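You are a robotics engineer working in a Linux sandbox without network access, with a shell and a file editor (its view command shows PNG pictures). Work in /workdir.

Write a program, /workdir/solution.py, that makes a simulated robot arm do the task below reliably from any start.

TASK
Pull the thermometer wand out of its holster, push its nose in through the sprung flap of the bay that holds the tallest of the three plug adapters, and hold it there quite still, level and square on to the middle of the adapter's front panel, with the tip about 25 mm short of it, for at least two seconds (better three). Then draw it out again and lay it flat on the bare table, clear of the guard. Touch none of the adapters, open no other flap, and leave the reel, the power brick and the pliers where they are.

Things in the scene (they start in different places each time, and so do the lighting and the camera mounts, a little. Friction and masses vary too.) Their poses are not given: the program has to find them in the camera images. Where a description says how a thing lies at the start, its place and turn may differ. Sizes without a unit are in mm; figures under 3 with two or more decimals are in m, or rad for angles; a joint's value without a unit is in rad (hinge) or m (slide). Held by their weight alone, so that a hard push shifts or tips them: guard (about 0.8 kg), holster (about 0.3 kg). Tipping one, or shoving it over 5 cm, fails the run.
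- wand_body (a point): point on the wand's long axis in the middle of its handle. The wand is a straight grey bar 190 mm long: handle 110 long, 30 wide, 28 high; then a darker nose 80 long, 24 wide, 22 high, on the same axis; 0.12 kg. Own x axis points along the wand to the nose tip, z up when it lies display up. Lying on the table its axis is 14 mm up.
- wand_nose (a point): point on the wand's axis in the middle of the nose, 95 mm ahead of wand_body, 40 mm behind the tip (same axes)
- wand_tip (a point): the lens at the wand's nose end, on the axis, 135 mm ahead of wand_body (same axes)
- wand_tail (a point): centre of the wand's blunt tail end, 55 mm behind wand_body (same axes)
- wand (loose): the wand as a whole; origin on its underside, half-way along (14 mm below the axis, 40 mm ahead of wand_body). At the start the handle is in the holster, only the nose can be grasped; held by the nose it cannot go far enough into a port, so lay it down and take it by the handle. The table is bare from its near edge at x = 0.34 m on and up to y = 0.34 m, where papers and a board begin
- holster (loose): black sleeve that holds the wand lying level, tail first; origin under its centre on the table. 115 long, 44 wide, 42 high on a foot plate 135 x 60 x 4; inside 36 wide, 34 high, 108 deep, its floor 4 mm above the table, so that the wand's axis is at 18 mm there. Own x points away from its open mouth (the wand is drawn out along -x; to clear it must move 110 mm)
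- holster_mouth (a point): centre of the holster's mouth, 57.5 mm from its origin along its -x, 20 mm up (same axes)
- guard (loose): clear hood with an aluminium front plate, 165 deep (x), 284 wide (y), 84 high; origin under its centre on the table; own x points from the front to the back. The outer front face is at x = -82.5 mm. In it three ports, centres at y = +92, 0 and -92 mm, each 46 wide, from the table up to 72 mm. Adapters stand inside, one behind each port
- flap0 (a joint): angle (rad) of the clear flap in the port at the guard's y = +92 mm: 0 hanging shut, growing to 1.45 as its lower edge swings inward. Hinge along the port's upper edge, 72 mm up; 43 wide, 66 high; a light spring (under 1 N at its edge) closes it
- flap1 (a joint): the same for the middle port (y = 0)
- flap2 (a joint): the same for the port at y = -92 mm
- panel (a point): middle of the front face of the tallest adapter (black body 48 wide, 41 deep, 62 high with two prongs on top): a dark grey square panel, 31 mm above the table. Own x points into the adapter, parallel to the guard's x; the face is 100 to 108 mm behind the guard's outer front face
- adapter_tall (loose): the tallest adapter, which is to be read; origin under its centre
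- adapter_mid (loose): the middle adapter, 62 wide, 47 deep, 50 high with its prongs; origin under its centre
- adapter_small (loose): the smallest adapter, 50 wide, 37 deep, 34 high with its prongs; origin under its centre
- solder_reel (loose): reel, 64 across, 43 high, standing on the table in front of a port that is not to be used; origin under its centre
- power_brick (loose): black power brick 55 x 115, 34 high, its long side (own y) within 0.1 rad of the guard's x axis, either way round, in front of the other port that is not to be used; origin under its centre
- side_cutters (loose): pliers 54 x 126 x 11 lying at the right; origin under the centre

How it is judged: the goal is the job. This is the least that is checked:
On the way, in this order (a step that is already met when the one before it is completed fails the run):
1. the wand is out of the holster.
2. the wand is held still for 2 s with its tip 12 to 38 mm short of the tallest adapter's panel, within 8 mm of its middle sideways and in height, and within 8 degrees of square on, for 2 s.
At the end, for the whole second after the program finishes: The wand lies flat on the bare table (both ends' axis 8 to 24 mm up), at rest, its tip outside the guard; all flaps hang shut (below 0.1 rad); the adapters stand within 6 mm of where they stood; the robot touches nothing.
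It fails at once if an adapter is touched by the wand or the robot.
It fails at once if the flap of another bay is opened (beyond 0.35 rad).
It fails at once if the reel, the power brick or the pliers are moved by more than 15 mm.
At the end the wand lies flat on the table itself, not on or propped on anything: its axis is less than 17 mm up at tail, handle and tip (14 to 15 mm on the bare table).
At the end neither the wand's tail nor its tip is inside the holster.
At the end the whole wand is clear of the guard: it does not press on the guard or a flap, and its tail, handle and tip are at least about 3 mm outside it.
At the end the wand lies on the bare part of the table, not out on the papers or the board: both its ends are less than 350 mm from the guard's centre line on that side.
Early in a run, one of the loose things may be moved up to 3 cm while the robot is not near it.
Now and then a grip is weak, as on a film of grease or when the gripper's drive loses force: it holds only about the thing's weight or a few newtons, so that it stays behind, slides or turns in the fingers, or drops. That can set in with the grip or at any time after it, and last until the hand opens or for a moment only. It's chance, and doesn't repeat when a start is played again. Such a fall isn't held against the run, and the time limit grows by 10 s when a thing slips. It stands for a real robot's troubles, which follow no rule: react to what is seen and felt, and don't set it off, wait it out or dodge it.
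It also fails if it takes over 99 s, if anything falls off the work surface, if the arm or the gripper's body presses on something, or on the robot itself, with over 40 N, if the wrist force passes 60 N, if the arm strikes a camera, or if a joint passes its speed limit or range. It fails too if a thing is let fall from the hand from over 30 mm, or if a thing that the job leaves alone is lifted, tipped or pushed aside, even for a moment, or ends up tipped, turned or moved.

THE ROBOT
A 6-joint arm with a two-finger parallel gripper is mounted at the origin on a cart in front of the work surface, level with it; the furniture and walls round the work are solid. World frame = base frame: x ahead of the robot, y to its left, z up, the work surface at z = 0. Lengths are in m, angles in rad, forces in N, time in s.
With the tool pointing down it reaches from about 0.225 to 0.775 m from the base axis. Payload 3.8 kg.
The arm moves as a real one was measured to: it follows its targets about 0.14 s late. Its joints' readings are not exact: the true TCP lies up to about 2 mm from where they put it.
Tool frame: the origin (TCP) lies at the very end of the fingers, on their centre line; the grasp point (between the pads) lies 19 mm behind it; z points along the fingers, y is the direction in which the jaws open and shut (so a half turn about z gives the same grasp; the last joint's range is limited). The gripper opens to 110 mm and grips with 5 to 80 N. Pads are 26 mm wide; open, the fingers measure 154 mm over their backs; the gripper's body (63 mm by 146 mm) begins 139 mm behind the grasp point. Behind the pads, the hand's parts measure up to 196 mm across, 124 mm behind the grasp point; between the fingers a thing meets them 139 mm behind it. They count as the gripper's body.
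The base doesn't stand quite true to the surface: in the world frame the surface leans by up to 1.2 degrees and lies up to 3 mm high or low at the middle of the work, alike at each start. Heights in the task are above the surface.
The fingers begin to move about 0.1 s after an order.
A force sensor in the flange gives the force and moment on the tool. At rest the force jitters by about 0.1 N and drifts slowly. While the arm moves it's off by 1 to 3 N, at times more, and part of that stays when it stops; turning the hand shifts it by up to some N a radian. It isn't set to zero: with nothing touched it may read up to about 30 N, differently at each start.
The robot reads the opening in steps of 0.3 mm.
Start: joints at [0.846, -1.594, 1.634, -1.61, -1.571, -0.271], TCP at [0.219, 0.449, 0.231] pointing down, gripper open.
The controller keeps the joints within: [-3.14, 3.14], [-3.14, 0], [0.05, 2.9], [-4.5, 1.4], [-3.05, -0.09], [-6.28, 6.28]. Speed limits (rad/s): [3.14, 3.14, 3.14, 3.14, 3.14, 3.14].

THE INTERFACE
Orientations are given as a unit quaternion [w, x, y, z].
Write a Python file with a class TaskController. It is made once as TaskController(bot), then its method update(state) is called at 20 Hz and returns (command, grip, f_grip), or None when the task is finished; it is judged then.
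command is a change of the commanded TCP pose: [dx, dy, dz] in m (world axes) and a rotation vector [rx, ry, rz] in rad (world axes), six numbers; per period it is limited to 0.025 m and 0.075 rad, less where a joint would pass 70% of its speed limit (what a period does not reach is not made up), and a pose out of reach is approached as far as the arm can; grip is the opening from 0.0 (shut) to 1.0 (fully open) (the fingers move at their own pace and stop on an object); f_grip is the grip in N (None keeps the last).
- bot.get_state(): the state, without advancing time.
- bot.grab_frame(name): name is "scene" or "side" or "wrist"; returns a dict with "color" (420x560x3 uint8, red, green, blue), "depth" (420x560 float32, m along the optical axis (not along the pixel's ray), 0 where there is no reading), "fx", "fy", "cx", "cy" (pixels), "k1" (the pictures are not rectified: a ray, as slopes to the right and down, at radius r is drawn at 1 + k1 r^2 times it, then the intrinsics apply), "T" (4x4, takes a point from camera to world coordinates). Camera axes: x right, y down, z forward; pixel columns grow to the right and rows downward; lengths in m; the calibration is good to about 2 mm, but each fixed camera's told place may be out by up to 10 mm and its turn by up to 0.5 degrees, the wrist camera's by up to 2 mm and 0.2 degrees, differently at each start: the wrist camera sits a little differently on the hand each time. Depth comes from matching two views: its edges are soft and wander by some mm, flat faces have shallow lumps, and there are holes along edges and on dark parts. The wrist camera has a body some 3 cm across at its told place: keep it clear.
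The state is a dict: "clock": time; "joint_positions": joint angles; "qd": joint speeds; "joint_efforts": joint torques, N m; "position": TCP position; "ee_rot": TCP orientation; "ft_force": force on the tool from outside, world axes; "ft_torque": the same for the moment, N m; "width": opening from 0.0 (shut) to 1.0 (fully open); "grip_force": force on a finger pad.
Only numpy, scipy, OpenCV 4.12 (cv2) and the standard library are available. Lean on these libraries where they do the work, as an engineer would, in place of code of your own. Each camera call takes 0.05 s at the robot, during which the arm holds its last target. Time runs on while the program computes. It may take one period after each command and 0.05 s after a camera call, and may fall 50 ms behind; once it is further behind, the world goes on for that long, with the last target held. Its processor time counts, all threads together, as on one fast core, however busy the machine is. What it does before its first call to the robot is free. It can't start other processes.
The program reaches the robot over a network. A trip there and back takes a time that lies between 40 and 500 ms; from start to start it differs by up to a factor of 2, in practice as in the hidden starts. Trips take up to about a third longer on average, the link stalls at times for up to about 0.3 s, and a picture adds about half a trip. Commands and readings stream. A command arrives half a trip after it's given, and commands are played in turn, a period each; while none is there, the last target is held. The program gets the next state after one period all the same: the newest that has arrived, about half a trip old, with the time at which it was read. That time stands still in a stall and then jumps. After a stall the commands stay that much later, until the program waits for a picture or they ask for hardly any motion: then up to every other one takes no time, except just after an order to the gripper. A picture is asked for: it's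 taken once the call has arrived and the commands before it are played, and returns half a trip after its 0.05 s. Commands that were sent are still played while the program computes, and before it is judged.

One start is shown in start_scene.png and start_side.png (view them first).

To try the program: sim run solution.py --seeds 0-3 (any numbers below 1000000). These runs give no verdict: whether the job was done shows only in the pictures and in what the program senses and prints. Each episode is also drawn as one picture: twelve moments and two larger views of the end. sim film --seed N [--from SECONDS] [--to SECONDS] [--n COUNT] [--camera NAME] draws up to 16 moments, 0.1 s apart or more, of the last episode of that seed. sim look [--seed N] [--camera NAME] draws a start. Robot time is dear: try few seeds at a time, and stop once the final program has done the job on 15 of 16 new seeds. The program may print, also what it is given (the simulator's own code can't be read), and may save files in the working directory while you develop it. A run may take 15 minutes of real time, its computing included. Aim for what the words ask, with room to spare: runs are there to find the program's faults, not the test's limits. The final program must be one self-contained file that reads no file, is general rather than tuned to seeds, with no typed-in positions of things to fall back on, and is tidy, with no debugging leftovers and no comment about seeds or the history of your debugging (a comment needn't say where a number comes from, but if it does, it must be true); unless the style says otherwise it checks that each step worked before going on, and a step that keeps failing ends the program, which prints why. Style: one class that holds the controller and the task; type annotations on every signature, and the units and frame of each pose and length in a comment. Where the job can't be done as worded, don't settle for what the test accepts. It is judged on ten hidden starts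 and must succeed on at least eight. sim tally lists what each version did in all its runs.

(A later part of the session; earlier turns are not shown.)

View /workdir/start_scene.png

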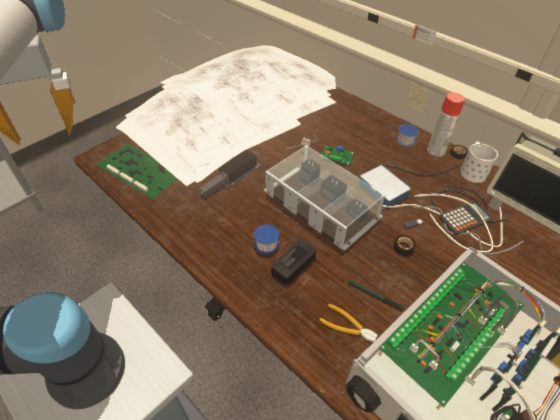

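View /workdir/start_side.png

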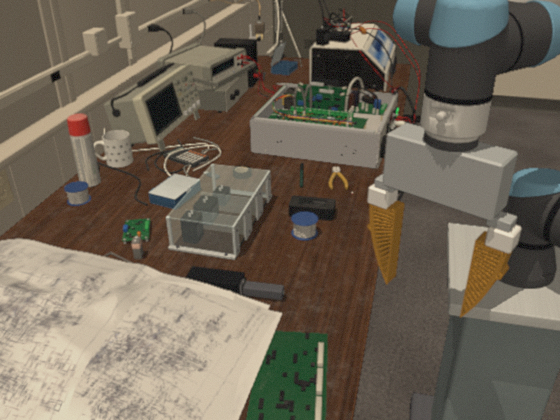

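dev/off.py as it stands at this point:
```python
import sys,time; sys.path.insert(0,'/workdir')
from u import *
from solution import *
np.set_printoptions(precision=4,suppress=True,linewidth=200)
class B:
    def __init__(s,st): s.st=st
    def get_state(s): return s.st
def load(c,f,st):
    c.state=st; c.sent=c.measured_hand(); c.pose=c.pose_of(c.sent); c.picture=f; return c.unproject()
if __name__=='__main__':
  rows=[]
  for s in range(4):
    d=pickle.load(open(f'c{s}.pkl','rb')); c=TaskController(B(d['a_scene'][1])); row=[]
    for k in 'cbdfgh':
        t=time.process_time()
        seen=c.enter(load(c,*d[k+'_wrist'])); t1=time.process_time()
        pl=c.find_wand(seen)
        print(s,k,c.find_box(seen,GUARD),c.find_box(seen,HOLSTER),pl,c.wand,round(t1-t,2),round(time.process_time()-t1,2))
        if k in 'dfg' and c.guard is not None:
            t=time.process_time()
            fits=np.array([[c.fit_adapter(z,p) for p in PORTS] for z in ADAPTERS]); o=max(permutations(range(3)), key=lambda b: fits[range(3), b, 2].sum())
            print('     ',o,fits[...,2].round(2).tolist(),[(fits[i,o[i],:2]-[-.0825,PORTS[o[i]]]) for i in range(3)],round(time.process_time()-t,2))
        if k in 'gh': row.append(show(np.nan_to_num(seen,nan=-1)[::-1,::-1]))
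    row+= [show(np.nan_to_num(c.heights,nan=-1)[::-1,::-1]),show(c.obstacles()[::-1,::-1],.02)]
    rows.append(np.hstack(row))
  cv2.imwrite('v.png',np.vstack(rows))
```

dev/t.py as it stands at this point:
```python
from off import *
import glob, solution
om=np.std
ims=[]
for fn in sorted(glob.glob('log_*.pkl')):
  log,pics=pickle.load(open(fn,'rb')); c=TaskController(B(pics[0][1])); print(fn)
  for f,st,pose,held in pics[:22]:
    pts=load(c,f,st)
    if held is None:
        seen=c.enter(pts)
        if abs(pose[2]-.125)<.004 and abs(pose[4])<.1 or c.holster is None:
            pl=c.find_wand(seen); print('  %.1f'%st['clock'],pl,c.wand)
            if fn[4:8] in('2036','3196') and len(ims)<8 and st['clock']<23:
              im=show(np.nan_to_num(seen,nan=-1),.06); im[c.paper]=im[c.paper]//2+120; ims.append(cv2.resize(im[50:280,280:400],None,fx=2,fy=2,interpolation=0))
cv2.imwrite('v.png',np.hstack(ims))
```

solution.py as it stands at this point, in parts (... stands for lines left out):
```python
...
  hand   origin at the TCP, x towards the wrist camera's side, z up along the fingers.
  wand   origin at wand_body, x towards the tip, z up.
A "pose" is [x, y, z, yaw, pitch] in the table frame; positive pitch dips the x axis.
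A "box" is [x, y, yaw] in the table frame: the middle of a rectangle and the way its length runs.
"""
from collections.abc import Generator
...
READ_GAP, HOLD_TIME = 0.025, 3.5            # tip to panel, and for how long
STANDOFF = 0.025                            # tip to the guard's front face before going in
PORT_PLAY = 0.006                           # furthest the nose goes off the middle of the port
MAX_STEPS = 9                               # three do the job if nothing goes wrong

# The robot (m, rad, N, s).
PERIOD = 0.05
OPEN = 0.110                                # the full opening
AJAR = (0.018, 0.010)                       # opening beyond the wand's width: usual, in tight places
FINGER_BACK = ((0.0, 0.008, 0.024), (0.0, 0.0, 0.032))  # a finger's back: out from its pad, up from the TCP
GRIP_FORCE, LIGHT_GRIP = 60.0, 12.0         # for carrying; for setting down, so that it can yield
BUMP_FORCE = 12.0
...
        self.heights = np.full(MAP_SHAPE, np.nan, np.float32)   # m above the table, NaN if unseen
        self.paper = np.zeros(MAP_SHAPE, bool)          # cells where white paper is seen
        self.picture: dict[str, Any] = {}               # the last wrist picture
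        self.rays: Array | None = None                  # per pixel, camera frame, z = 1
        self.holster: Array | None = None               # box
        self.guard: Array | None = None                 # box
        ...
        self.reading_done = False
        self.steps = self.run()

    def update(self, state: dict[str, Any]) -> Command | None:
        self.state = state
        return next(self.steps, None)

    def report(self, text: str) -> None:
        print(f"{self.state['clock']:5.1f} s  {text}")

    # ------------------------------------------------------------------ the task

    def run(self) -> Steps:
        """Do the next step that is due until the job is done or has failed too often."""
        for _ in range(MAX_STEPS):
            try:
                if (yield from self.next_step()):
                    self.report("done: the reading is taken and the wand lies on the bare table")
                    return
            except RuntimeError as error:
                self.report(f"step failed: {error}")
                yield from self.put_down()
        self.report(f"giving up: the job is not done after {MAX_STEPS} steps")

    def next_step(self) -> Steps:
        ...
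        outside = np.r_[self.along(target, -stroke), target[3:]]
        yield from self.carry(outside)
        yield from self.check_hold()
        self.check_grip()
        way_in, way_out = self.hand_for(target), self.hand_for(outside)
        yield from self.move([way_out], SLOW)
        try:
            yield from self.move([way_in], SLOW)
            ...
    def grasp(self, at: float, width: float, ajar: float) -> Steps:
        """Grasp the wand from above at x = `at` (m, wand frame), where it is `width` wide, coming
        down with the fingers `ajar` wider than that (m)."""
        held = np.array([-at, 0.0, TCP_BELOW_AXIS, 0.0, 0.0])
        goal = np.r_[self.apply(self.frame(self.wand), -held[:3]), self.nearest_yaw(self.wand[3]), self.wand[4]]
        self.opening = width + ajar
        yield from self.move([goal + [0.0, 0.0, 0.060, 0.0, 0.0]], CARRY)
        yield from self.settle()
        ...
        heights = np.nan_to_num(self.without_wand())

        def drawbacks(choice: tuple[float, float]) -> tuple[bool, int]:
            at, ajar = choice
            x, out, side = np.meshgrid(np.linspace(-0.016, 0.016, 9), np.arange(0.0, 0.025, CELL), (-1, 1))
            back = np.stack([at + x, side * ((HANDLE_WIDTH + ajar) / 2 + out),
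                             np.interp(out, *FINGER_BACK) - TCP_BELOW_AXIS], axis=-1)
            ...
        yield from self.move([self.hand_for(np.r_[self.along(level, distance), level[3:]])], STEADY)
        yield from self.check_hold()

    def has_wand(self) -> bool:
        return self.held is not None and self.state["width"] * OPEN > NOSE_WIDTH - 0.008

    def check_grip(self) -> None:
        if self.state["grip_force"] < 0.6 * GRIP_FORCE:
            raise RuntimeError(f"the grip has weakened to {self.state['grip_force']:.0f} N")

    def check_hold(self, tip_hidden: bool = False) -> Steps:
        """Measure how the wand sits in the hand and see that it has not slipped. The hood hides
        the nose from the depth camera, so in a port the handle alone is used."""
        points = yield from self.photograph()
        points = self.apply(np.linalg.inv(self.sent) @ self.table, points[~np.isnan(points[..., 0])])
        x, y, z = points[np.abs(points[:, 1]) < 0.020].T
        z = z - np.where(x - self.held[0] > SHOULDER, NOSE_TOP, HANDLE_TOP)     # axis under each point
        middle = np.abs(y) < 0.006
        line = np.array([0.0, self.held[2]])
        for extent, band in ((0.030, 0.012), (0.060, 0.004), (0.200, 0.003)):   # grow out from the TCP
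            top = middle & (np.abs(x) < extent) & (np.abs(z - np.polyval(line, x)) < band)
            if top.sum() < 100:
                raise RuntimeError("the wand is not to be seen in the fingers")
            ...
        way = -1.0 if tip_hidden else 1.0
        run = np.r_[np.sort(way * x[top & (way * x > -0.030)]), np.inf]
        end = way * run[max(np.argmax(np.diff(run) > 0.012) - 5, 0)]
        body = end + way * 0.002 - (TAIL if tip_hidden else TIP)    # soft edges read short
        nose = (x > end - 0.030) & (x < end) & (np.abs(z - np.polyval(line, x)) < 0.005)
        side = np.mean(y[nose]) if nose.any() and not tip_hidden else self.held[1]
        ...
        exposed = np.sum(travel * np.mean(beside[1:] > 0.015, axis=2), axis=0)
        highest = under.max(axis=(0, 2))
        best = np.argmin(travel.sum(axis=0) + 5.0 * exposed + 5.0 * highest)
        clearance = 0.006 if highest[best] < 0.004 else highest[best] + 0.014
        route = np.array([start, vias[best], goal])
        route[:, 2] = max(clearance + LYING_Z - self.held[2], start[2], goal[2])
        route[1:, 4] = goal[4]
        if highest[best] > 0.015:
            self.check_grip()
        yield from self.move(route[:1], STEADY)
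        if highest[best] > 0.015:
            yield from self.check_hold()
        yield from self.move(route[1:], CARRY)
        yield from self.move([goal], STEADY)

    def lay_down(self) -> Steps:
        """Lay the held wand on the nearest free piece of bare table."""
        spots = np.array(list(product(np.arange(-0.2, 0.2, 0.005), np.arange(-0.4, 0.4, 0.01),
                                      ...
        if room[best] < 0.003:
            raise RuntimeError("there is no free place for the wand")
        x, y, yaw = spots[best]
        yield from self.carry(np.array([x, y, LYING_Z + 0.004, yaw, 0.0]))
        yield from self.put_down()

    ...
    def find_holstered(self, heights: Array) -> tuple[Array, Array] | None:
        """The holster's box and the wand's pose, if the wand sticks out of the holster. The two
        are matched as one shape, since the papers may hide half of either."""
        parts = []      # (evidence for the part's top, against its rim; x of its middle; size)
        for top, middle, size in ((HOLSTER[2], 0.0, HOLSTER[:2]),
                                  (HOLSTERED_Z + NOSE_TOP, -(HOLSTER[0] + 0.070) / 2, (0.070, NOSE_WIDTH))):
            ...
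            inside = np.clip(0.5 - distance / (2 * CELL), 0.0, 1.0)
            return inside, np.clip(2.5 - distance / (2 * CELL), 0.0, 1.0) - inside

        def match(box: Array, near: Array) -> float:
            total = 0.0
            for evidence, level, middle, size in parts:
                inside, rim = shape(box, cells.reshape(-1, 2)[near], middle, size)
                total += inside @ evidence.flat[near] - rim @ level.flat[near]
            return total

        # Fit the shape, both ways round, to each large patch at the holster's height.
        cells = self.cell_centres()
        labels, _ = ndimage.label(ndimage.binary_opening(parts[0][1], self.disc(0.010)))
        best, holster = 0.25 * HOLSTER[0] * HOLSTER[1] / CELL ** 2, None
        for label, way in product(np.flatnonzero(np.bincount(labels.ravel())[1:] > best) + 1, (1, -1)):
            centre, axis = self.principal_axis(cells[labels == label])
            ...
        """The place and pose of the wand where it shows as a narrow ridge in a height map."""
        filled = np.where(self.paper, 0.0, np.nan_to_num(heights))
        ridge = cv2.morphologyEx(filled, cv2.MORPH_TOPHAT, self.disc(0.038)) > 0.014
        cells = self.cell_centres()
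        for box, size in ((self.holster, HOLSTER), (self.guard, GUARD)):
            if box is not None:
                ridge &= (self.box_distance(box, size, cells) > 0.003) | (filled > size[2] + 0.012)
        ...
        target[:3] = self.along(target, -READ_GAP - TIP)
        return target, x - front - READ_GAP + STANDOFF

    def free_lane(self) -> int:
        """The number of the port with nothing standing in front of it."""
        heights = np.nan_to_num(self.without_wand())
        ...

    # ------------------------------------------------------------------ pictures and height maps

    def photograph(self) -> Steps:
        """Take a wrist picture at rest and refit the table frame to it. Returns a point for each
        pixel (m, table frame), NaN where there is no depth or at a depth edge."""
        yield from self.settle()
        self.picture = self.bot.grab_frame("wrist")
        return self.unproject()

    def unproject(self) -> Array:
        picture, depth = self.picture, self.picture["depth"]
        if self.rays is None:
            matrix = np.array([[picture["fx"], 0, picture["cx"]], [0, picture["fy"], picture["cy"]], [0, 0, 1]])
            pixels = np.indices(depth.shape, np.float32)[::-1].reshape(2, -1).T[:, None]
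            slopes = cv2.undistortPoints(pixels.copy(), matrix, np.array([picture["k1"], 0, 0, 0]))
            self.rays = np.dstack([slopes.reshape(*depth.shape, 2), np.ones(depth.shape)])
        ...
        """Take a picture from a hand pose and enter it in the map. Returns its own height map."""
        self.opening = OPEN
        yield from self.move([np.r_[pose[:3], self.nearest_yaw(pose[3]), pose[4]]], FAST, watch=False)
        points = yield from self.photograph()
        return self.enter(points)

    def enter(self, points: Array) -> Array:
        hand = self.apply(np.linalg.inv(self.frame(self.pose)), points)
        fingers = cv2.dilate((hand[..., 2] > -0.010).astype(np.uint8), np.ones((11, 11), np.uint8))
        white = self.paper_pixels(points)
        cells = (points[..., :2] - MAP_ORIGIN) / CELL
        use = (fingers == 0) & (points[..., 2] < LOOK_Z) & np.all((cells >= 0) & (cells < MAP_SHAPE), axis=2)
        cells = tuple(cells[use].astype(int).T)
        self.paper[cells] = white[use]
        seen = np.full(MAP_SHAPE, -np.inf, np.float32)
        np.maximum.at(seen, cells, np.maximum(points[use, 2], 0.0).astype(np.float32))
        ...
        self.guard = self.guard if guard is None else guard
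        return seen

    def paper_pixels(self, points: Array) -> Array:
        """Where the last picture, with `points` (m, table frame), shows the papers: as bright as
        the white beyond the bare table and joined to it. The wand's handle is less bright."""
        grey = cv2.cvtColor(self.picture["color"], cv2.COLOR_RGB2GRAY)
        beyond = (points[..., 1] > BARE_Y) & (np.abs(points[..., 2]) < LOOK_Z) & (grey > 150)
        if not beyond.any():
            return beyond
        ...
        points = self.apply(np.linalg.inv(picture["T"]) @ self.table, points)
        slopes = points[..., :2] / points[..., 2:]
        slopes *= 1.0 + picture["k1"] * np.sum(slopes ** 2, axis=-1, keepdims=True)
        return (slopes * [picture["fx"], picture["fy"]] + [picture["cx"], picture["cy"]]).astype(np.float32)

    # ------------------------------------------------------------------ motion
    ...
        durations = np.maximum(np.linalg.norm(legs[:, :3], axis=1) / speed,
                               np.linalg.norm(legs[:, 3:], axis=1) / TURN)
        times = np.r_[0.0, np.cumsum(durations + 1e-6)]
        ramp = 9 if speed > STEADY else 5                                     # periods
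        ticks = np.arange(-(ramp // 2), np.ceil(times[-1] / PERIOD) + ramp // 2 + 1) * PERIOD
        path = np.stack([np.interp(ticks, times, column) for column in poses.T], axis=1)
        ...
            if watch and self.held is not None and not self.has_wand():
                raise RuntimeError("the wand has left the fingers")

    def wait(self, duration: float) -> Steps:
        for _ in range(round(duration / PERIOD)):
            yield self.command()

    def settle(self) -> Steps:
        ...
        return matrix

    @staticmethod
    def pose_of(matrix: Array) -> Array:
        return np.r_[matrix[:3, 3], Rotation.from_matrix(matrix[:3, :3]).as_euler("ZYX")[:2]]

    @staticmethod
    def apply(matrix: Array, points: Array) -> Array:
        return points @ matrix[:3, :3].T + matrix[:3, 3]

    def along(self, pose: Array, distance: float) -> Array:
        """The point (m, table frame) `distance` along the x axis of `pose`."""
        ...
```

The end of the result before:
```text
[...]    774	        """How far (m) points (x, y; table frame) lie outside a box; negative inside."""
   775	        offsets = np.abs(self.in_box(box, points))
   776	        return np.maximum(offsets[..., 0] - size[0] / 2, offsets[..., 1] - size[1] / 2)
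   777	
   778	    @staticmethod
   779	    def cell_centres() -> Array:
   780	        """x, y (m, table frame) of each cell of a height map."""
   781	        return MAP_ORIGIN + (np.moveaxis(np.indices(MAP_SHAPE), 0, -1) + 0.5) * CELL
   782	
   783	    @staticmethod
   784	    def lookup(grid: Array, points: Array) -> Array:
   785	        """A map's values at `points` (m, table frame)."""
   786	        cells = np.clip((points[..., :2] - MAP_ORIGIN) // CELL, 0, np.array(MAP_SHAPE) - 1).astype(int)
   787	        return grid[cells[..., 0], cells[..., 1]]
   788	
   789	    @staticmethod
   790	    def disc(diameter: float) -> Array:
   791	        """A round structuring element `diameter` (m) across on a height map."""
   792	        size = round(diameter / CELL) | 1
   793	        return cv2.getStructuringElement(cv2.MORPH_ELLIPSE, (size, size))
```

```bash
cd /workdir; python3 - <<'E'
import re
s=open('solution.py').read()
def rep(a,b):
    global s
    assert s.count(a)==1,(s.count(a),a)
    s=s.replace(a,b)
def span(a,b,new):
    global s
    i=s.index(a); j=s.index(b,i); s=s[:i]+new+s[j:]
s=''.join(l for l in s.splitlines(True) if 'DBG' not in l)
rep("end + way * 0.002","end + way * 0.001")
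rep('''        if highest[best] > 0.015:
            self.check_grip()
        yield from self.move(route[:1], STEADY)
        if highest[best] > 0.015:
            yield from self.check_hold()
        yield from self.move(route[1:], CARRY)
''','''        over_things = highest[best] > 0.015
        yield from self.move(route[:1], STEADY)
        if over_things:
            yield from self.check_hold()
            self.check_grip()
        yield from self.move(route[1:], CARRY)
        if over_things:
            yield from self.check_hold()
''')
rep("np.array([x, y, LYING_Z + 0.004, yaw, 0.0])","np.array([x, y, LYING_Z + SKIM, yaw, 0.0])")
rep("clearance = 0.006 if highest[best] < 0.004 else highest[best] + 0.014","clearance = SKIM if highest[best] < 0.004 else highest[best] + OVERPASS")
rep("MAX_STEPS = 9 ","SKIM, OVERPASS = 0.006, 0.014               # gap under the carried wand: over the table, over things\nMAX_STEPS = 9 ")
rep('''        self.check_grip()
        way_in''','''        self.check_grip()
        self.check_guard()
        way_in''')
rep("    def free_lane(self)",'''    def check_guard(self) -> None:
        """See in the last picture, if its front plate is in view, that the guard has not moved."""
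        side = np.copysign(1.0, self.in_box(self.guard, self.pose[:2])[1])
        corner = np.array([-GUARD[0] / 2, side * GUARD[1] / 2])     # m, guard frame
        if self.project(np.r_[self.from_box(self.guard, *corner), 0.058])[1] < 0:
            return
        above_things = (self.points[..., 2] > 0.048) & (self.points[..., 2] < 0.070)
        x, y = (self.in_box(self.guard, self.points[above_things][:, :2]) - corner).T
        plate = (np.abs(x) < 0.010) & (np.abs(side * y + 0.020) < 0.040)
        if plate.sum() < 50 or max(abs(np.median(x[plate])), abs(np.percentile(side * y[plate], 99))) > 0.007:
            raise RuntimeError("the guard has moved")

    def free_lane(self)''')
# the points of the last picture are kept with it
rep("        self.rays: Array","        self.points = np.empty((0, 0, 3))               # its pixels, m, table frame; NaN if no depth\n        self.rays: Array")
rep('''        points = yield from self.photograph()
        points = self.apply(np.linalg.inv(self.sent) @ self.table, points[~np.isnan(points[..., 0])])
        x, y, z = points[np.abs(points[:, 1]) < 0.020].T
''','''        yield from self.photograph()
        points = self.apply(np.linalg.inv(self.sent) @ self.table, self.points)     # m, hand frame
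        x, y, z = points[np.abs(points[..., 1]) < 0.020].T
''')
span("    def photograph","        picture, depth =",'''    def photograph(self) -> Steps:
        """Take a wrist picture with the arm at rest."""
        yield from self.settle()
        self.picture = self.bot.grab_frame("wrist")
        self.points = self.unproject()

    def unproject(self) -> Array:
        """Refit the table frame to the last picture and return a point (m, table frame) for each
        pixel, NaN where there is no depth or at a depth edge."""
''')
rep('''            matrix = np.array([[picture["fx"], 0, picture["cx"]], [0, picture["fy"], picture["cy"]], [0, 0, 1]])
''','''            matrix = np.diag([picture["fx"], picture["fy"], 1.0])
            matrix[:2, 2] = picture["cx"], picture["cy"]
''')
rep('''        points = yield from self.photograph()
        return self.enter(points)

    def enter(self, points: Array) -> Array:
''','''        yield from self.photograph()
        return self.update_map()

    def update_map(self) -> Array:
        """Enter the last picture, less the fingers, in the map, and note the guard if it shows.
        Returns the height map (m) of that picture alone."""
        points = self.points
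''')
rep("        white = self.paper_pixels(points)\n","")
rep("self.paper[cells] = white[use]","self.paper[cells] = self.paper_pixels()[use]")
rep('''        use = (fingers == 0) & (points[..., 2] < LOOK_Z) & np.all((cells >= 0) & (cells < MAP_SHAPE), axis=2)
''','''        on_map = np.all((cells >= 0) & (cells < MAP_SHAPE), axis=2)
        use = on_map & (fingers == 0) & (points[..., 2] < LOOK_Z)
''')
span("    def paper_pixels","        grey =",'''    def paper_pixels(self) -> Array:
        """Where the last picture shows the papers: as bright as the white beyond the bare table
        and joined to it. The wand's handle is less bright."""
''')
rep("(points[..., 1] > BARE_Y) & (np.abs(points[..., 2]) < LOOK_Z)","(self.points[..., 1] > BARE_Y) & (np.abs(self.points[..., 2]) < LOOK_Z)")
rep('''        for _ in range(MAX_STEPS):
            try:''','''        trouble = "the wand does not end up where it should"
        for _ in range(MAX_STEPS):
            try:''')
rep('''                self.report(f"step failed: {error}")''','''                trouble = str(error)
                self.report(f"step failed: {trouble}")''')
rep('''f"giving up: the job is not done after {MAX_STEPS} steps"''','''f"giving up after {MAX_STEPS} steps: {trouble}"''')
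rep('''A "box" is [x, y, yaw] in the table frame: the middle of a rectangle and the way its length runs.''','''A "box" is [x, y, yaw] in the table frame: the origin and x axis of a thing standing on the table.''')
rep("FINGER_BACK = ((0.0, 0.008, 0.024), (0.0, 0.0, 0.032))  # a finger's back: out from its pad, up from the TCP",
"# The room allowed for a finger's back: distances out from its pad, and heights above the TCP.\nFINGER_BACK = ((0.0, 0.008, 0.024), (0.0, 0.0, 0.032))")
rep("    def has_wand(self) -> bool:\n",'    def has_wand(self) -> bool:\n        """Whether the wand was grasped and the fingers have not closed past it since."""\n')
rep("    def check_grip(self) -> None:\n",'    def check_grip(self) -> None:\n        """See that the gripper still has its force."""\n')
rep("    def wait(self, duration: float) -> Steps:\n",'    def wait(self, duration: float) -> Steps:\n        """Hold the pose for `duration` (s)."""\n')
rep("    def pose_of(matrix: Array) -> Array:\n",'    def pose_of(matrix: Array) -> Array:\n        """The pose (m, rad) of a 4x4 transform, in that transform\'s outer frame; roll is dropped."""\n')
rep("    def apply(matrix: Array, points: Array) -> Array:\n",'    def apply(matrix: Array, points: Array) -> Array:\n        """`points` (m) taken from the inner to the outer frame of a 4x4 transform."""\n')
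rep("    def update(self, state: dict[str, Any]) -> Command | None:\n",'    def update(self, state: dict[str, Any]) -> Command | None:\n        """The next command (m, rad; world axes), opening and force, or None at the end."""\n')
rep("    def report(self, text: str) -> None:\n",'    def report(self, text: str) -> None:\n        """Print a line of progress with the robot\'s time."""\n')
rep("        ramp = 9 if speed > STEADY else 5                                     # periods","        ramp = 9 if speed > STEADY else 5                       # periods to gain or lose speed")
rep('''        return (slopes * [picture["fx"], picture["fy"]] + [picture["cx"], picture["cy"]]).astype(np.float32)''','''        pixels = slopes * [picture["fx"], picture["fy"]] + [picture["cx"], picture["cy"]]
        return pixels.astype(np.float32)''')
rep('''        goal = np.r_[self.apply(self.frame(self.wand), -held[:3]), self.nearest_yaw(self.wand[3]), self.wand[4]]
''','''        goal = np.r_[self.apply(self.frame(self.wand), -held[:3]), self.wand[3:]]
        goal[3] = self.nearest_yaw(goal[3])
''')
rep("        held = np.array([-at, 0.0, TCP_BELOW_AXIS, 0.0, 0.0])\n","        held = np.array([-at, 0.0, TCP_BELOW_AXIS, 0.0, 0.0])   # the wand's pose, hand frame\n")
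rep('''            at, ajar = choice
''','''            """Whether a grasp is too far forward, and how much of the fingers would touch things."""
            at, ajar = choice
''')
rep('''        def match(box: Array, near: Array) -> float:
''','''        def match(box: Array, near: Array) -> float:
            """How well the holster at `box` explains the map cells numbered `near`."""
''')
rep('''        parts = []      # (evidence''','''        cells = self.cell_centres()
        parts = []      # (evidence''')
rep('''height.
        cells = self.cell_centres()
''','''height.
''')
open('solution.py','w').write(s)
E
awk 'length>110{print FILENAME":"NR": "length}' solution.py; sed -n 255,590p solution.py
cd dev; cat > t.py <<'E'
from off import *
import glob
for fn in sorted(glob.glob('log_*.pkl')):
  log,pics=pickle.load(open(fn,'rb')); c=TaskController(B(pics[0][1])); o=[]
  for f,st,pose,held in pics:
    c.points=load(c,f,st)
    if held is None: c.update_map()
    elif c.guard is not None and abs(pose[2]-.023)<.003 and abs(pose[3]-c.guard[2])<.05 and c.in_box(c.guard,pose[:2])[0]<-.2:
        g=c.guard.copy(); r=''
        for d in ([0,0],[.003,0],[-.003,0],[0,.003],[0,-.003],[.015,0],[-.015,0],[0,.012],[0,-.012]):
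            c.guard=g+[*d,0]
            try: c.check_guard(); r+='.'
            except RuntimeError: r+='X'
        c.guard=g; o.append(r)
  print(fn,o)
E
python3 t.py
```

```text
solution.py:268: 114
solution.py:495: 111
solution.py:533: 113
        for extent, band in ((0.030, 0.012), (0.060, 0.004), (0.200, 0.003)):   # grow out from the TCP
            top = middle & (np.abs(x) < extent) & (np.abs(z - np.polyval(line, x)) < band)
            if top.sum() < 100:
                raise RuntimeError("the wand is not to be seen in the fingers")
            line = np.polyfit(x[top], z[top], 1)
        way = -1.0 if tip_hidden else 1.0
        run = np.r_[np.sort(way * x[top & (way * x > -0.030)]), np.inf]
        end = way * run[max(np.argmax(np.diff(run) > 0.012) - 5, 0)]
        body = end + way * 0.001 - (TAIL if tip_hidden else TIP)    # soft edges read short
        nose = (x > end - 0.030) & (x < end) & (np.abs(z - np.polyval(line, x)) < 0.005)
        side = np.mean(y[nose]) if nose.any() and not tip_hidden else self.held[1]
        before = self.held
        self.held = np.array([body, side, np.polyval(line, body), 0.0, -np.arctan(line[0])])
        moved = np.max([np.abs(self.along(self.held, at) - self.along(before, at)) for at in (TAIL, TIP)], axis=0)
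        if moved[0] > 0.007 or moved[2] > (0.003 if tip_hidden else 0.006):
            raise RuntimeError(f"the wand has slipped {moved.max() * 1000:.0f} mm in the hand")

    def hand_for(self, wand: Array) -> Array:
        """The hand pose that puts the held wand at the pose `wand`."""
        hand = self.pose_of(self.frame(wand) @ np.linalg.inv(self.frame(self.held)))
        hand[3] = self.nearest_yaw(hand[3])
        return hand

    def held_wand(self) -> Array:
        """The pose of the wand that is held."""
        return self.pose_of(self.frame(self.pose) @ self.frame(self.held))

    def carry(self, wand: Array) -> Steps:
        """Carry the wand to the pose `wand`: low, and over as few things as can be."""
        start, goal = self.pose.copy(), self.hand_for(wand)
        # Try ways of two straight legs, turning in the first leg, in both or in the second.
        vias = np.array([(start + goal) / 2] + [
            [x, y, 0.0, start[3] + turned * (goal[3] - start[3]), 0.0] for x, y, turned in
            product(np.arange(BARE_X + 0.04, 0.56, 0.02), np.arange(-0.20, 0.26, 0.03), (0.0, 0.5, 1.0))])
        paths = np.concatenate([np.linspace(start, vias, 24), np.linspace(vias, goal, 24)])
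        heading = np.stack([np.cos(paths[..., 3]), np.sin(paths[..., 3])], axis=-1)
        ahead = self.held[0] + np.linspace(TAIL + 0.015, TIP - 0.015, 17)       # x, hand frame
        swept = paths[..., None, :2] + ahead[:, None] * heading[..., None, :]
        obstacles = self.obstacles()
        under, beside = (self.lookup(cv2.dilate(obstacles, self.disc(HANDLE_WIDTH + 2 * margin)), swept)
                         for margin in (0.010, 0.022))
        travel = np.linalg.norm(np.diff(paths[..., [0, 1, 3]], axis=0) * [1.0, 1.0, 0.1], axis=2)
        exposed = np.sum(travel * np.mean(beside[1:] > 0.015, axis=2), axis=0)
        highest = under.max(axis=(0, 2))
        best = np.argmin(travel.sum(axis=0) + 5.0 * exposed + 5.0 * highest)
        clearance = SKIM if highest[best] < 0.004 else highest[best] + OVERPASS
        route = np.array([start, vias[best], goal])
        route[:, 2] = max(clearance + LYING_Z - self.held[2], start[2], goal[2])
        route[1:, 4] = goal[4]
        over_things = highest[best] > 0.015
        yield from self.move(route[:1], STEADY)
        if over_things:
            yield from self.check_hold()
            self.check_grip()
        yield from self.move(route[1:], CARRY)
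        if over_things:
            yield from self.check_hold()
        yield from self.move([goal], STEADY)

    def lay_down(self) -> Steps:
        """Lay the held wand on the nearest free piece of bare table."""
        spots = np.array(list(product(np.arange(-0.2, 0.2, 0.005), np.arange(-0.4, 0.4, 0.01),
                                      (0.0, -0.2, 0.2, -0.6, 0.6, -1.2, 1.2))))
        cost = np.linalg.norm(spots * [1.0, 1.0, 0.1], axis=1)
        spots += self.held_wand()[[0, 1, 3]]
        # The fingers need room to let go, and to come back for the handle.
        room = self.room(spots, [-self.held[0]] + ([] if self.reading_done else [HANDLE_GRASPS[0]]))
        best = np.argmin(cost + 10.0 * np.maximum(0.010 - room, 0.0) + (room < 0.003))
        if room[best] < 0.003:
            raise RuntimeError("there is no free place for the wand")
        x, y, yaw = spots[best]
        yield from self.carry(np.array([x, y, LYING_Z + SKIM, yaw, 0.0]))
        yield from self.put_down()

    def put_down(self) -> Steps:
        """Lower the wand, if it is held, until it lies on something; let go and rise."""
        if self.has_wand():
            axis_z = self.along(self.held, -self.held[0])[2]    # the axis above the TCP
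            low = np.r_[self.pose[:2], max(LYING_Z - axis_z + 0.0007, 0.005), self.pose[3], 0.0]
            self.grip = LIGHT_GRIP
            try:
                yield from self.move([low], CREEP)
                yield from self.settle()
            except RuntimeError as error:
                self.report(f"letting go early: {error}")
        if self.held is not None:
            self.wand, self.held = np.r_[self.held_wand()[:4], 0.0], None
        if self.pose[2] < LOOK_Z - 0.005:
            self.opening = HANDLE_WIDTH + AJAR[1]
            yield from self.wait(0.45)
            yield from self.move([np.r_[self.pose[:2], LOOK_Z, self.pose[3], 0.0]], CARRY, watch=False)

    def room(self, spots: Array, grasps: list[float]) -> Array:
        """Free space (m) round a wand lying at each of `spots` (boxes about wand_body), and round
        fingers at `grasps` (m, x in the wand frame). Until the end the nose may overhang."""
        obstacles = self.obstacles()
        heading = np.stack([np.cos(spots[:, 2]), np.sin(spots[:, 2])], axis=-1)

        def points(places: Array | list[float]) -> Array:
            return spots[:, None, :2] + np.array(places)[:, None] * heading[:, None]

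        def free(height: float, places: Array | list[float]) -> Array:
            distances = ndimage.distance_transform_edt(obstacles < height) * CELL
            return np.min(self.lookup(distances, points(places)), axis=1, initial=np.inf)

        ends = points([TAIL, TIP if self.reading_done else SHOULDER])
        limits = [free(0.003, np.linspace(TAIL + 0.012, TIP - 0.012, 12)) - HANDLE_WIDTH / 2,
                  free(0.005, grasps) - HANDLE_WIDTH / 2 - 0.014,
                  free(0.030, grasps) - HANDLE_WIDTH / 2 - 0.026,
                  ends[..., 0].min(axis=1) - BARE_X, BARE_Y - ends[..., 1].max(axis=1)]
        if self.reading_done:
            limits.append(BARE_Y - np.abs(self.in_box(self.guard, ends)[..., 1]).max(axis=1))
        return np.min(limits, axis=0)

    def lies_well(self) -> bool:
        """Whether the wand lies flat on the bare table, clear of everything."""
        self.heights = self.without_wand()
        flat = all(self.along(self.wand, at)[2] < LYING_Z + 0.003 for at in (TAIL, TIP))
        return flat and self.room(self.wand[None, [0, 1, 3]], [])[0] > 0.0

    # ------------------------------------------------------------------ finding things

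    def locate_wand(self) -> Steps:
        """Hover over the wand and measure it. Returns "holster", "port" or "table"."""
        views = list(SURVEY)
        for _ in range(3):
            while self.wand is None and views:
                yield from self.look_from(np.r_[views.pop(0), 0.0, 0.0])
                if self.find_wand(self.heights) is None and views:
                    self.wand = None
            if self.wand is None:
                break
            over = self.along(self.wand, 0.035)
            seen = yield from self.look_from(np.r_[over[:2], LOOK_Z, self.wand[3], 0.0])
            place = self.find_wand(seen)
            if place is not None:
                return place
        self.wand = None
        raise RuntimeError("the wand is not to be found")

    def find_wand(self, heights: Array) -> str | None:
        """Note the wand's pose in a height map and return where it lies. Returns None if it is
        seen only in part (the pose is then a guess) or not at all (the pose is then None)."""
        place, self.wand = (None, None) if self.holster is None else self.find_ridge(heights)
        if place == "table":
            tail = self.along(self.wand, TAIL)
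            x, y = np.abs(self.in_box(self.holster, tail[:2]))
            if x < HOLSTER[0] / 2 + 0.005 and y < HOLSTER[1] / 3 and tail[2] < HOLSTERED_Z + 0.008:
                return "holster"
        elif place is None and (holstered := self.find_holstered(heights)) is not None:
            self.holster, self.wand = holstered
            return "holster"
        return place

    def find_holstered(self, heights: Array) -> tuple[Array, Array] | None:
        """The holster's box and the wand's pose, if the wand sticks out of the holster. The two
        are matched as one shape, since the papers may hide half of either."""
        cells = self.cell_centres()
        parts = []      # (evidence for the part's top, against its rim; x of its middle; size)
        for top, middle, size in ((HOLSTER[2], 0.0, HOLSTER[:2]),
                                  (HOLSTERED_Z + NOSE_TOP, -(HOLSTER[0] + 0.070) / 2, (0.070, NOSE_WIDTH))):
            level = ((np.abs(heights - top) < 0.0045) & ~self.paper).astype(np.float32)
            parts.append((level - (heights < top - 0.0045), level, middle, size))

        def shape(box: Array, points: Array, middle: float, size: tuple[float, ...]) -> tuple[Array, Array]:
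            """Soft masks of a part's top and of the rim round it."""
            centre = box + middle * np.array([np.cos(box[2]), np.sin(box[2]), 0.0])
            distance = self.box_distance(centre, size, points)
            inside = np.clip(0.5 - distance / (2 * CELL), 0.0, 1.0)
            return inside, np.clip(2.5 - distance / (2 * CELL), 0.0, 1.0) - inside

        def match(box: Array, near: Array) -> float:
            """How well the holster at `box` explains the map cells numbered `near`."""
            total = 0.0
            for evidence, level, middle, size in parts:
                inside, rim = shape(box, cells.reshape(-1, 2)[near], middle, size)
                total += inside @ evidence.flat[near] - rim @ level.flat[near]
            return total

        # Fit the shape, both ways round, to each large patch at the holster's height.
        labels, _ = ndimage.label(ndimage.binary_opening(parts[0][1], self.disc(0.010)))
        best, holster = 0.25 * HOLSTER[0] * HOLSTER[1] / CELL ** 2, None
        for label, way in product(np.flatnonzero(np.bincount(labels.ravel())[1:] > best) + 1, (1, -1)):
            centre, axis = self.principal_axis(cells[labels == label])
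            start = np.r_[centre, np.arctan2(way * axis[1], way * axis[0])]
            near = np.flatnonzero(self.box_distance(start, (0.290, 0.100), cells) < 0)
            simplex = start + np.vstack([np.diag([0.008, 0.008, 0.08]), np.zeros(3)])
            fit = minimize(lambda box: -match(box, near), start, method="Nelder-Mead",
                           options={"initial_simplex": simplex, "xatol": 0.0005, "fatol": 1.0})
            if -fit.fun > best:
                best, holster = -fit.fun, fit.x
        if holster is None:
            return None
        # Follow the wand out from the mouth to its tip.
        out = np.arange(0.006, 0.200, CELL / 2)
        strip = self.from_box(holster, *np.meshgrid(-HOLSTER[0] / 2 - out, np.arange(-0.010, 0.011, CELL)))
        tops = np.where(self.lookup(self.paper, strip), np.nan, self.lookup(heights, strip))
        there = (tops > 0.020) & (tops < 0.037)
        past = np.cumsum(np.mean(tops < 0.015, axis=0) > 0.7) > 2
        length = np.max(out, where=(np.mean(there, axis=0) > 0.4) & ~past, initial=0.0)
        if not 0.050 < length < TIP - TAIL + 0.004:
            return None
        z = max(np.median(tops[there & (out > length - 0.050) & (out <= length)]) - NOSE_TOP, LYING_Z)
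        body = self.from_box(holster, -HOLSTER[0] / 2 - length + TIP, 0.0)
        return holster, np.r_[body, z, holster[2] + np.pi, 0.0]

    def find_ridge(self, heights: Array) -> tuple[str | None, Array | None]:
        """The place and pose of the wand where it shows as a narrow ridge in a height map."""
        filled = np.where(self.paper, 0.0, np.nan_to_num(heights))
        ridge = cv2.morphologyEx(filled, cv2.MORPH_TOPHAT, self.disc(0.038)) > 0.014
        cells = self.cell_centres()
        for box, size in ((self.holster, HOLSTER), (self.guard, GUARD)):
            if box is not None:
                ridge &= (self.box_distance(box, size, cells) > 0.003) | (filled > size[2] + 0.012)
        labels, count = ndimage.label(ndimage.binary_opening(ridge, self.disc(0.014)))
        found = [self.fit_ridge(labels == label, filled) for label in range(1, count + 1)]
        return max(found, key=lambda fit: (fit[0] is not None, fit[2]), default=(None, None))[:2]

    def fit_ridge(self, patch: Array, heights: Array) -> tuple[str | None, Array | None, float]:
        """Lay the wand on a ridge, the cells `patch` of a height map. Returns its place and pose,
        as for find_wand, and the length (m) that is seen of it."""
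        cells = self.cell_centres()[patch]
        centre, axis = self.principal_axis(cells)
        s = (cells - centre) @ axis
        length = np.ptp(s) + CELL
        if not (0.070 < length < 0.205 and 0.019 < len(s) * CELL ** 2 / length < 0.034):
            return None, None, 0.0
        core = ndimage.binary_erosion(patch, self.disc(0.010))[patch]

        def fit(way: float, body: float) -> tuple[float, Array]:
            """Unevenness (m) and pose with the tip towards `way` * s and wand_body at `body`."""
            x = way * s[core] - body
            axis_z = heights[patch][core] - np.where(x > SHOULDER, NOSE_TOP, HANDLE_TOP)
            slope, z = np.polyfit(x, axis_z, 1)
            yaw = np.arctan2(way * axis[1], way * axis[0])
            return np.std(axis_z - slope * x), np.r_[centre + body * way * axis, z, yaw, -np.arctan(slope)]

        whole = length > 0.180
        way = np.sign(axis[0])
        beyond = centre + way * axis * (np.max(way * s) + (0.007 if whole else 0.030))
        if self.guard is not None and way * axis[0] > 0.9 and self.box_distance(self.guard, GUARD, beyond) < 0:
            unevenness, wand = fit(way, np.min(way * s) - TAIL)
            if unevenness < 0.0013:
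                return "port", wand, length
        # The step from the handle down to the nose tells which end is which, and which is hidden.
        options = []
        for way in (1.0, -1.0):
            bodies = [np.max(way * s) - TIP, np.min(way * s) - TAIL]
            options += [fit(way, body) for body in ([np.mean(bodies)] if whole else bodies)]
        unevenness, wand = min(options, key=lambda option: option[0])
        if unevenness > (0.003 if whole else 0.0013):
            return None, None, 0.0
        return "table" if length > 0.125 else None, wand, length

    def find_guard(self, heights: Array) -> Array | None:
        """The guard's box, if all of its top shows in a height map."""
        level = ndimage.binary_closing(np.abs(heights - GUARD[2]) < 0.005, self.disc(0.006))
        level = ndimage.binary_opening(level, self.disc(0.020)).astype(np.uint8)
        for contour in cv2.findContours(level, cv2.RETR_EXTERNAL, cv2.CHAIN_APPROX_NONE)[0]:
            outline = MAP_ORIGIN + (contour[:, 0, ::-1] + 0.5) * CELL
            centre, sides, angle = cv2.minAreaRect(outline.astype(np.float32))
            if np.abs(np.sort(sides) - GUARD[:2] - 0.004).max() > 0.012:
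                continue
            yaw = np.radians(angle) + np.pi / 2 * (sides[0] > sides[1])
            fit = least_squares(lambda p: self.box_distance(p[:3], GUARD, outline) - p[3],
                                [*centre, (yaw + np.pi / 2) % np.pi - np.pi / 2, 0.0],
                                loss="cauchy", f_scale=CELL, x_scale=[1, 1, 10, 1])
            return fit.x[:3]
        return None

    def locate_panel(self) -> Steps:
        """Find the tallest adapter. Returns the wand's pose for the reading, and the length (m)
        of the straight way to it from outside the port."""
        if self.guard is None:
            yield from self.look_from(np.r_[SURVEY[1], 0.0, 0.0])
        if self.guard is None:
            raise RuntimeError("the guard is not to be found")
        front = -GUARD[0] / 2
        yield from self.look_from(np.r_[self.from_box(self.guard, front - 0.170, 0.0), 0.20, self.guard[2], 0.0])
        bay = self.free_lane()
        seen = yield from self.look_from(
            np.r_[self.from_box(self.guard, front - 0.040, 0.6 * PORTS[bay]), LOOK_Z, self.guard[2], -0.5])
        if self.find_guard(seen) is None:
            self.guard = None
            raise RuntimeError("the guard is not where it was seen")
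        fits = np.array([[self.fit_adapter(size, port) for port in PORTS] for size in ADAPTERS])
        order = max(permutations(range(3)), key=lambda bays: fits[range(3), bays, 2].sum())
        if order[0] != bay:
            raise RuntimeError("the tallest adapter is not behind the port that is free")
        x, y, _ = fits[0, bay]
        self.report(f"the tallest adapter is in bay {bay}, {(y - PORTS[bay]) * 1000:.0f} mm off its "
                    f"middle and {(x - front) * 1000:.0f} mm behind the front")
        # An adapter far off the port's middle is reached at a slight angle.
        off = y - PORTS[bay]
        skew = np.clip((off - np.clip(off, -PORT_PLAY, PORT_PLAY)) / (x - front), -0.08, 0.08)
        target = np.r_[self.from_box(self.guard, x, y), PANEL_Z, self.guard[2] + skew, 0.0]
        target[:3] = self.along(target, -READ_GAP - TIP)
        return target, x - front - READ_GAP + STANDOFF

    def check_guard(self) -> None:
        """See in the last picture, if its front plate is in view, that the guard has not moved."""
        side = np.copysign(1.0, self.in_box(self.guard, self.pose[:2])[1])
        corner = np.array([-GUARD[0] / 2, side * GUARD[1] / 2])     # m, guard frame
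        if self.project(np.r_[self.from_box(self.guard, *corner), 0.058])[1] < 0:
            return
        above_things = (self.points[..., 2] > 0.048) & (self.points[..., 2] < 0.070)
        x, y = (self.in_box(self.guard, self.points[above_things][:, :2]) - corner).T
        plate = (np.abs(x) < 0.010) & (np.abs(side * y + 0.020) < 0.040)
        if plate.sum() < 50 or max(abs(np.median(x[plate])), abs(np.percentile(side * y[plate], 99))) > 0.007:
            raise RuntimeError("the guard has moved")

    def free_lane(self) -> int:
        """The number of the port with nothing standing in front of it."""
        heights = np.nan_to_num(self.without_wand())
        x, y = np.meshgrid(-GUARD[0] / 2 - np.arange(0.02, 0.21, 0.004), np.arange(-0.02, 0.021, 0.004))
        return int(np.argmin([np.sum(self.lookup(heights, self.from_box(self.guard, x, y + port)) > 0.020)
                              for port in PORTS]))

    def fit_adapter(self, size: tuple[float, float, float], port: float) -> tuple[float, float, float]:
        """Match an adapter's outline in the last picture, in the bay at y = `port`: seen through
        the hood it is darker and less red than the wood. Returns x and y of the middle of its
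        front face (m, guard frame) and the mean contrast across the outline."""
        colour = np.log(self.picture["color"].astype(np.float32) + 8.0)
        shade = cv2.GaussianBlur(2.0 * colour[..., 0] - colour[..., 2], (0, 0), 0.8)
        face = np.array([PANEL_DEPTH - GUARD[0] / 2, port])
        corners = np.array(list(product((0.0, size[0]), (-size[1] / 2, size[1] / 2), (0.0, size[2]))))
        corners[:, :2] = self.from_box(self.guard, *(corners[:, :2] + face).T)
        hull = corners[cv2.convexHull(self.project(corners), returnPoints=False)[:, 0]]
        following = np.roll(hull, -1, axis=0)
        side = self.project(following) - self.project(hull)
        length = np.linalg.norm(side, axis=1)
        outward = 2.0 * side[:, ::-1] * [1, -1] / length[:, None]               # pixels
        shifts = np.array(list(product(np.linspace(-0.030, 0.030, 41), np.linspace(-0.018, 0.018, 25))))
        moves = np.c_[self.from_box(self.guard, *shifts.T) - self.guard[:2], np.zeros(len(shifts))]
        pixels = self.project(np.linspace(hull, following, 10)[1:-1] + moves[:, None, None])
        outer, inner = (ndimage.map_coordinates(shade, np.moveaxis(p, -1, 0)[::-1], order=1)
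log_2036.pkl []
log_233.pkl ['.....XXXX', '.....XXXX']
log_2567.pkl ['......X..', '......X..']
log_294.pkl ['.....XXXX', '.....XXXX']
log_3196.pkl ['......XXX', '......XXX']
log_3311.pkl ['......XXX', '......XXX']
log_3436.pkl ['......XXX', '......XXX']
log_3563.pkl ['......XXX']
log_3677.pkl ['......XXX', '......XXX']
log_3890.pkl ['.....XXXX', '.....XXXX']
log_9278.pkl ['......XXX', '......XXX']
log_9656.pkl ['......XXX', '......XXX']
```

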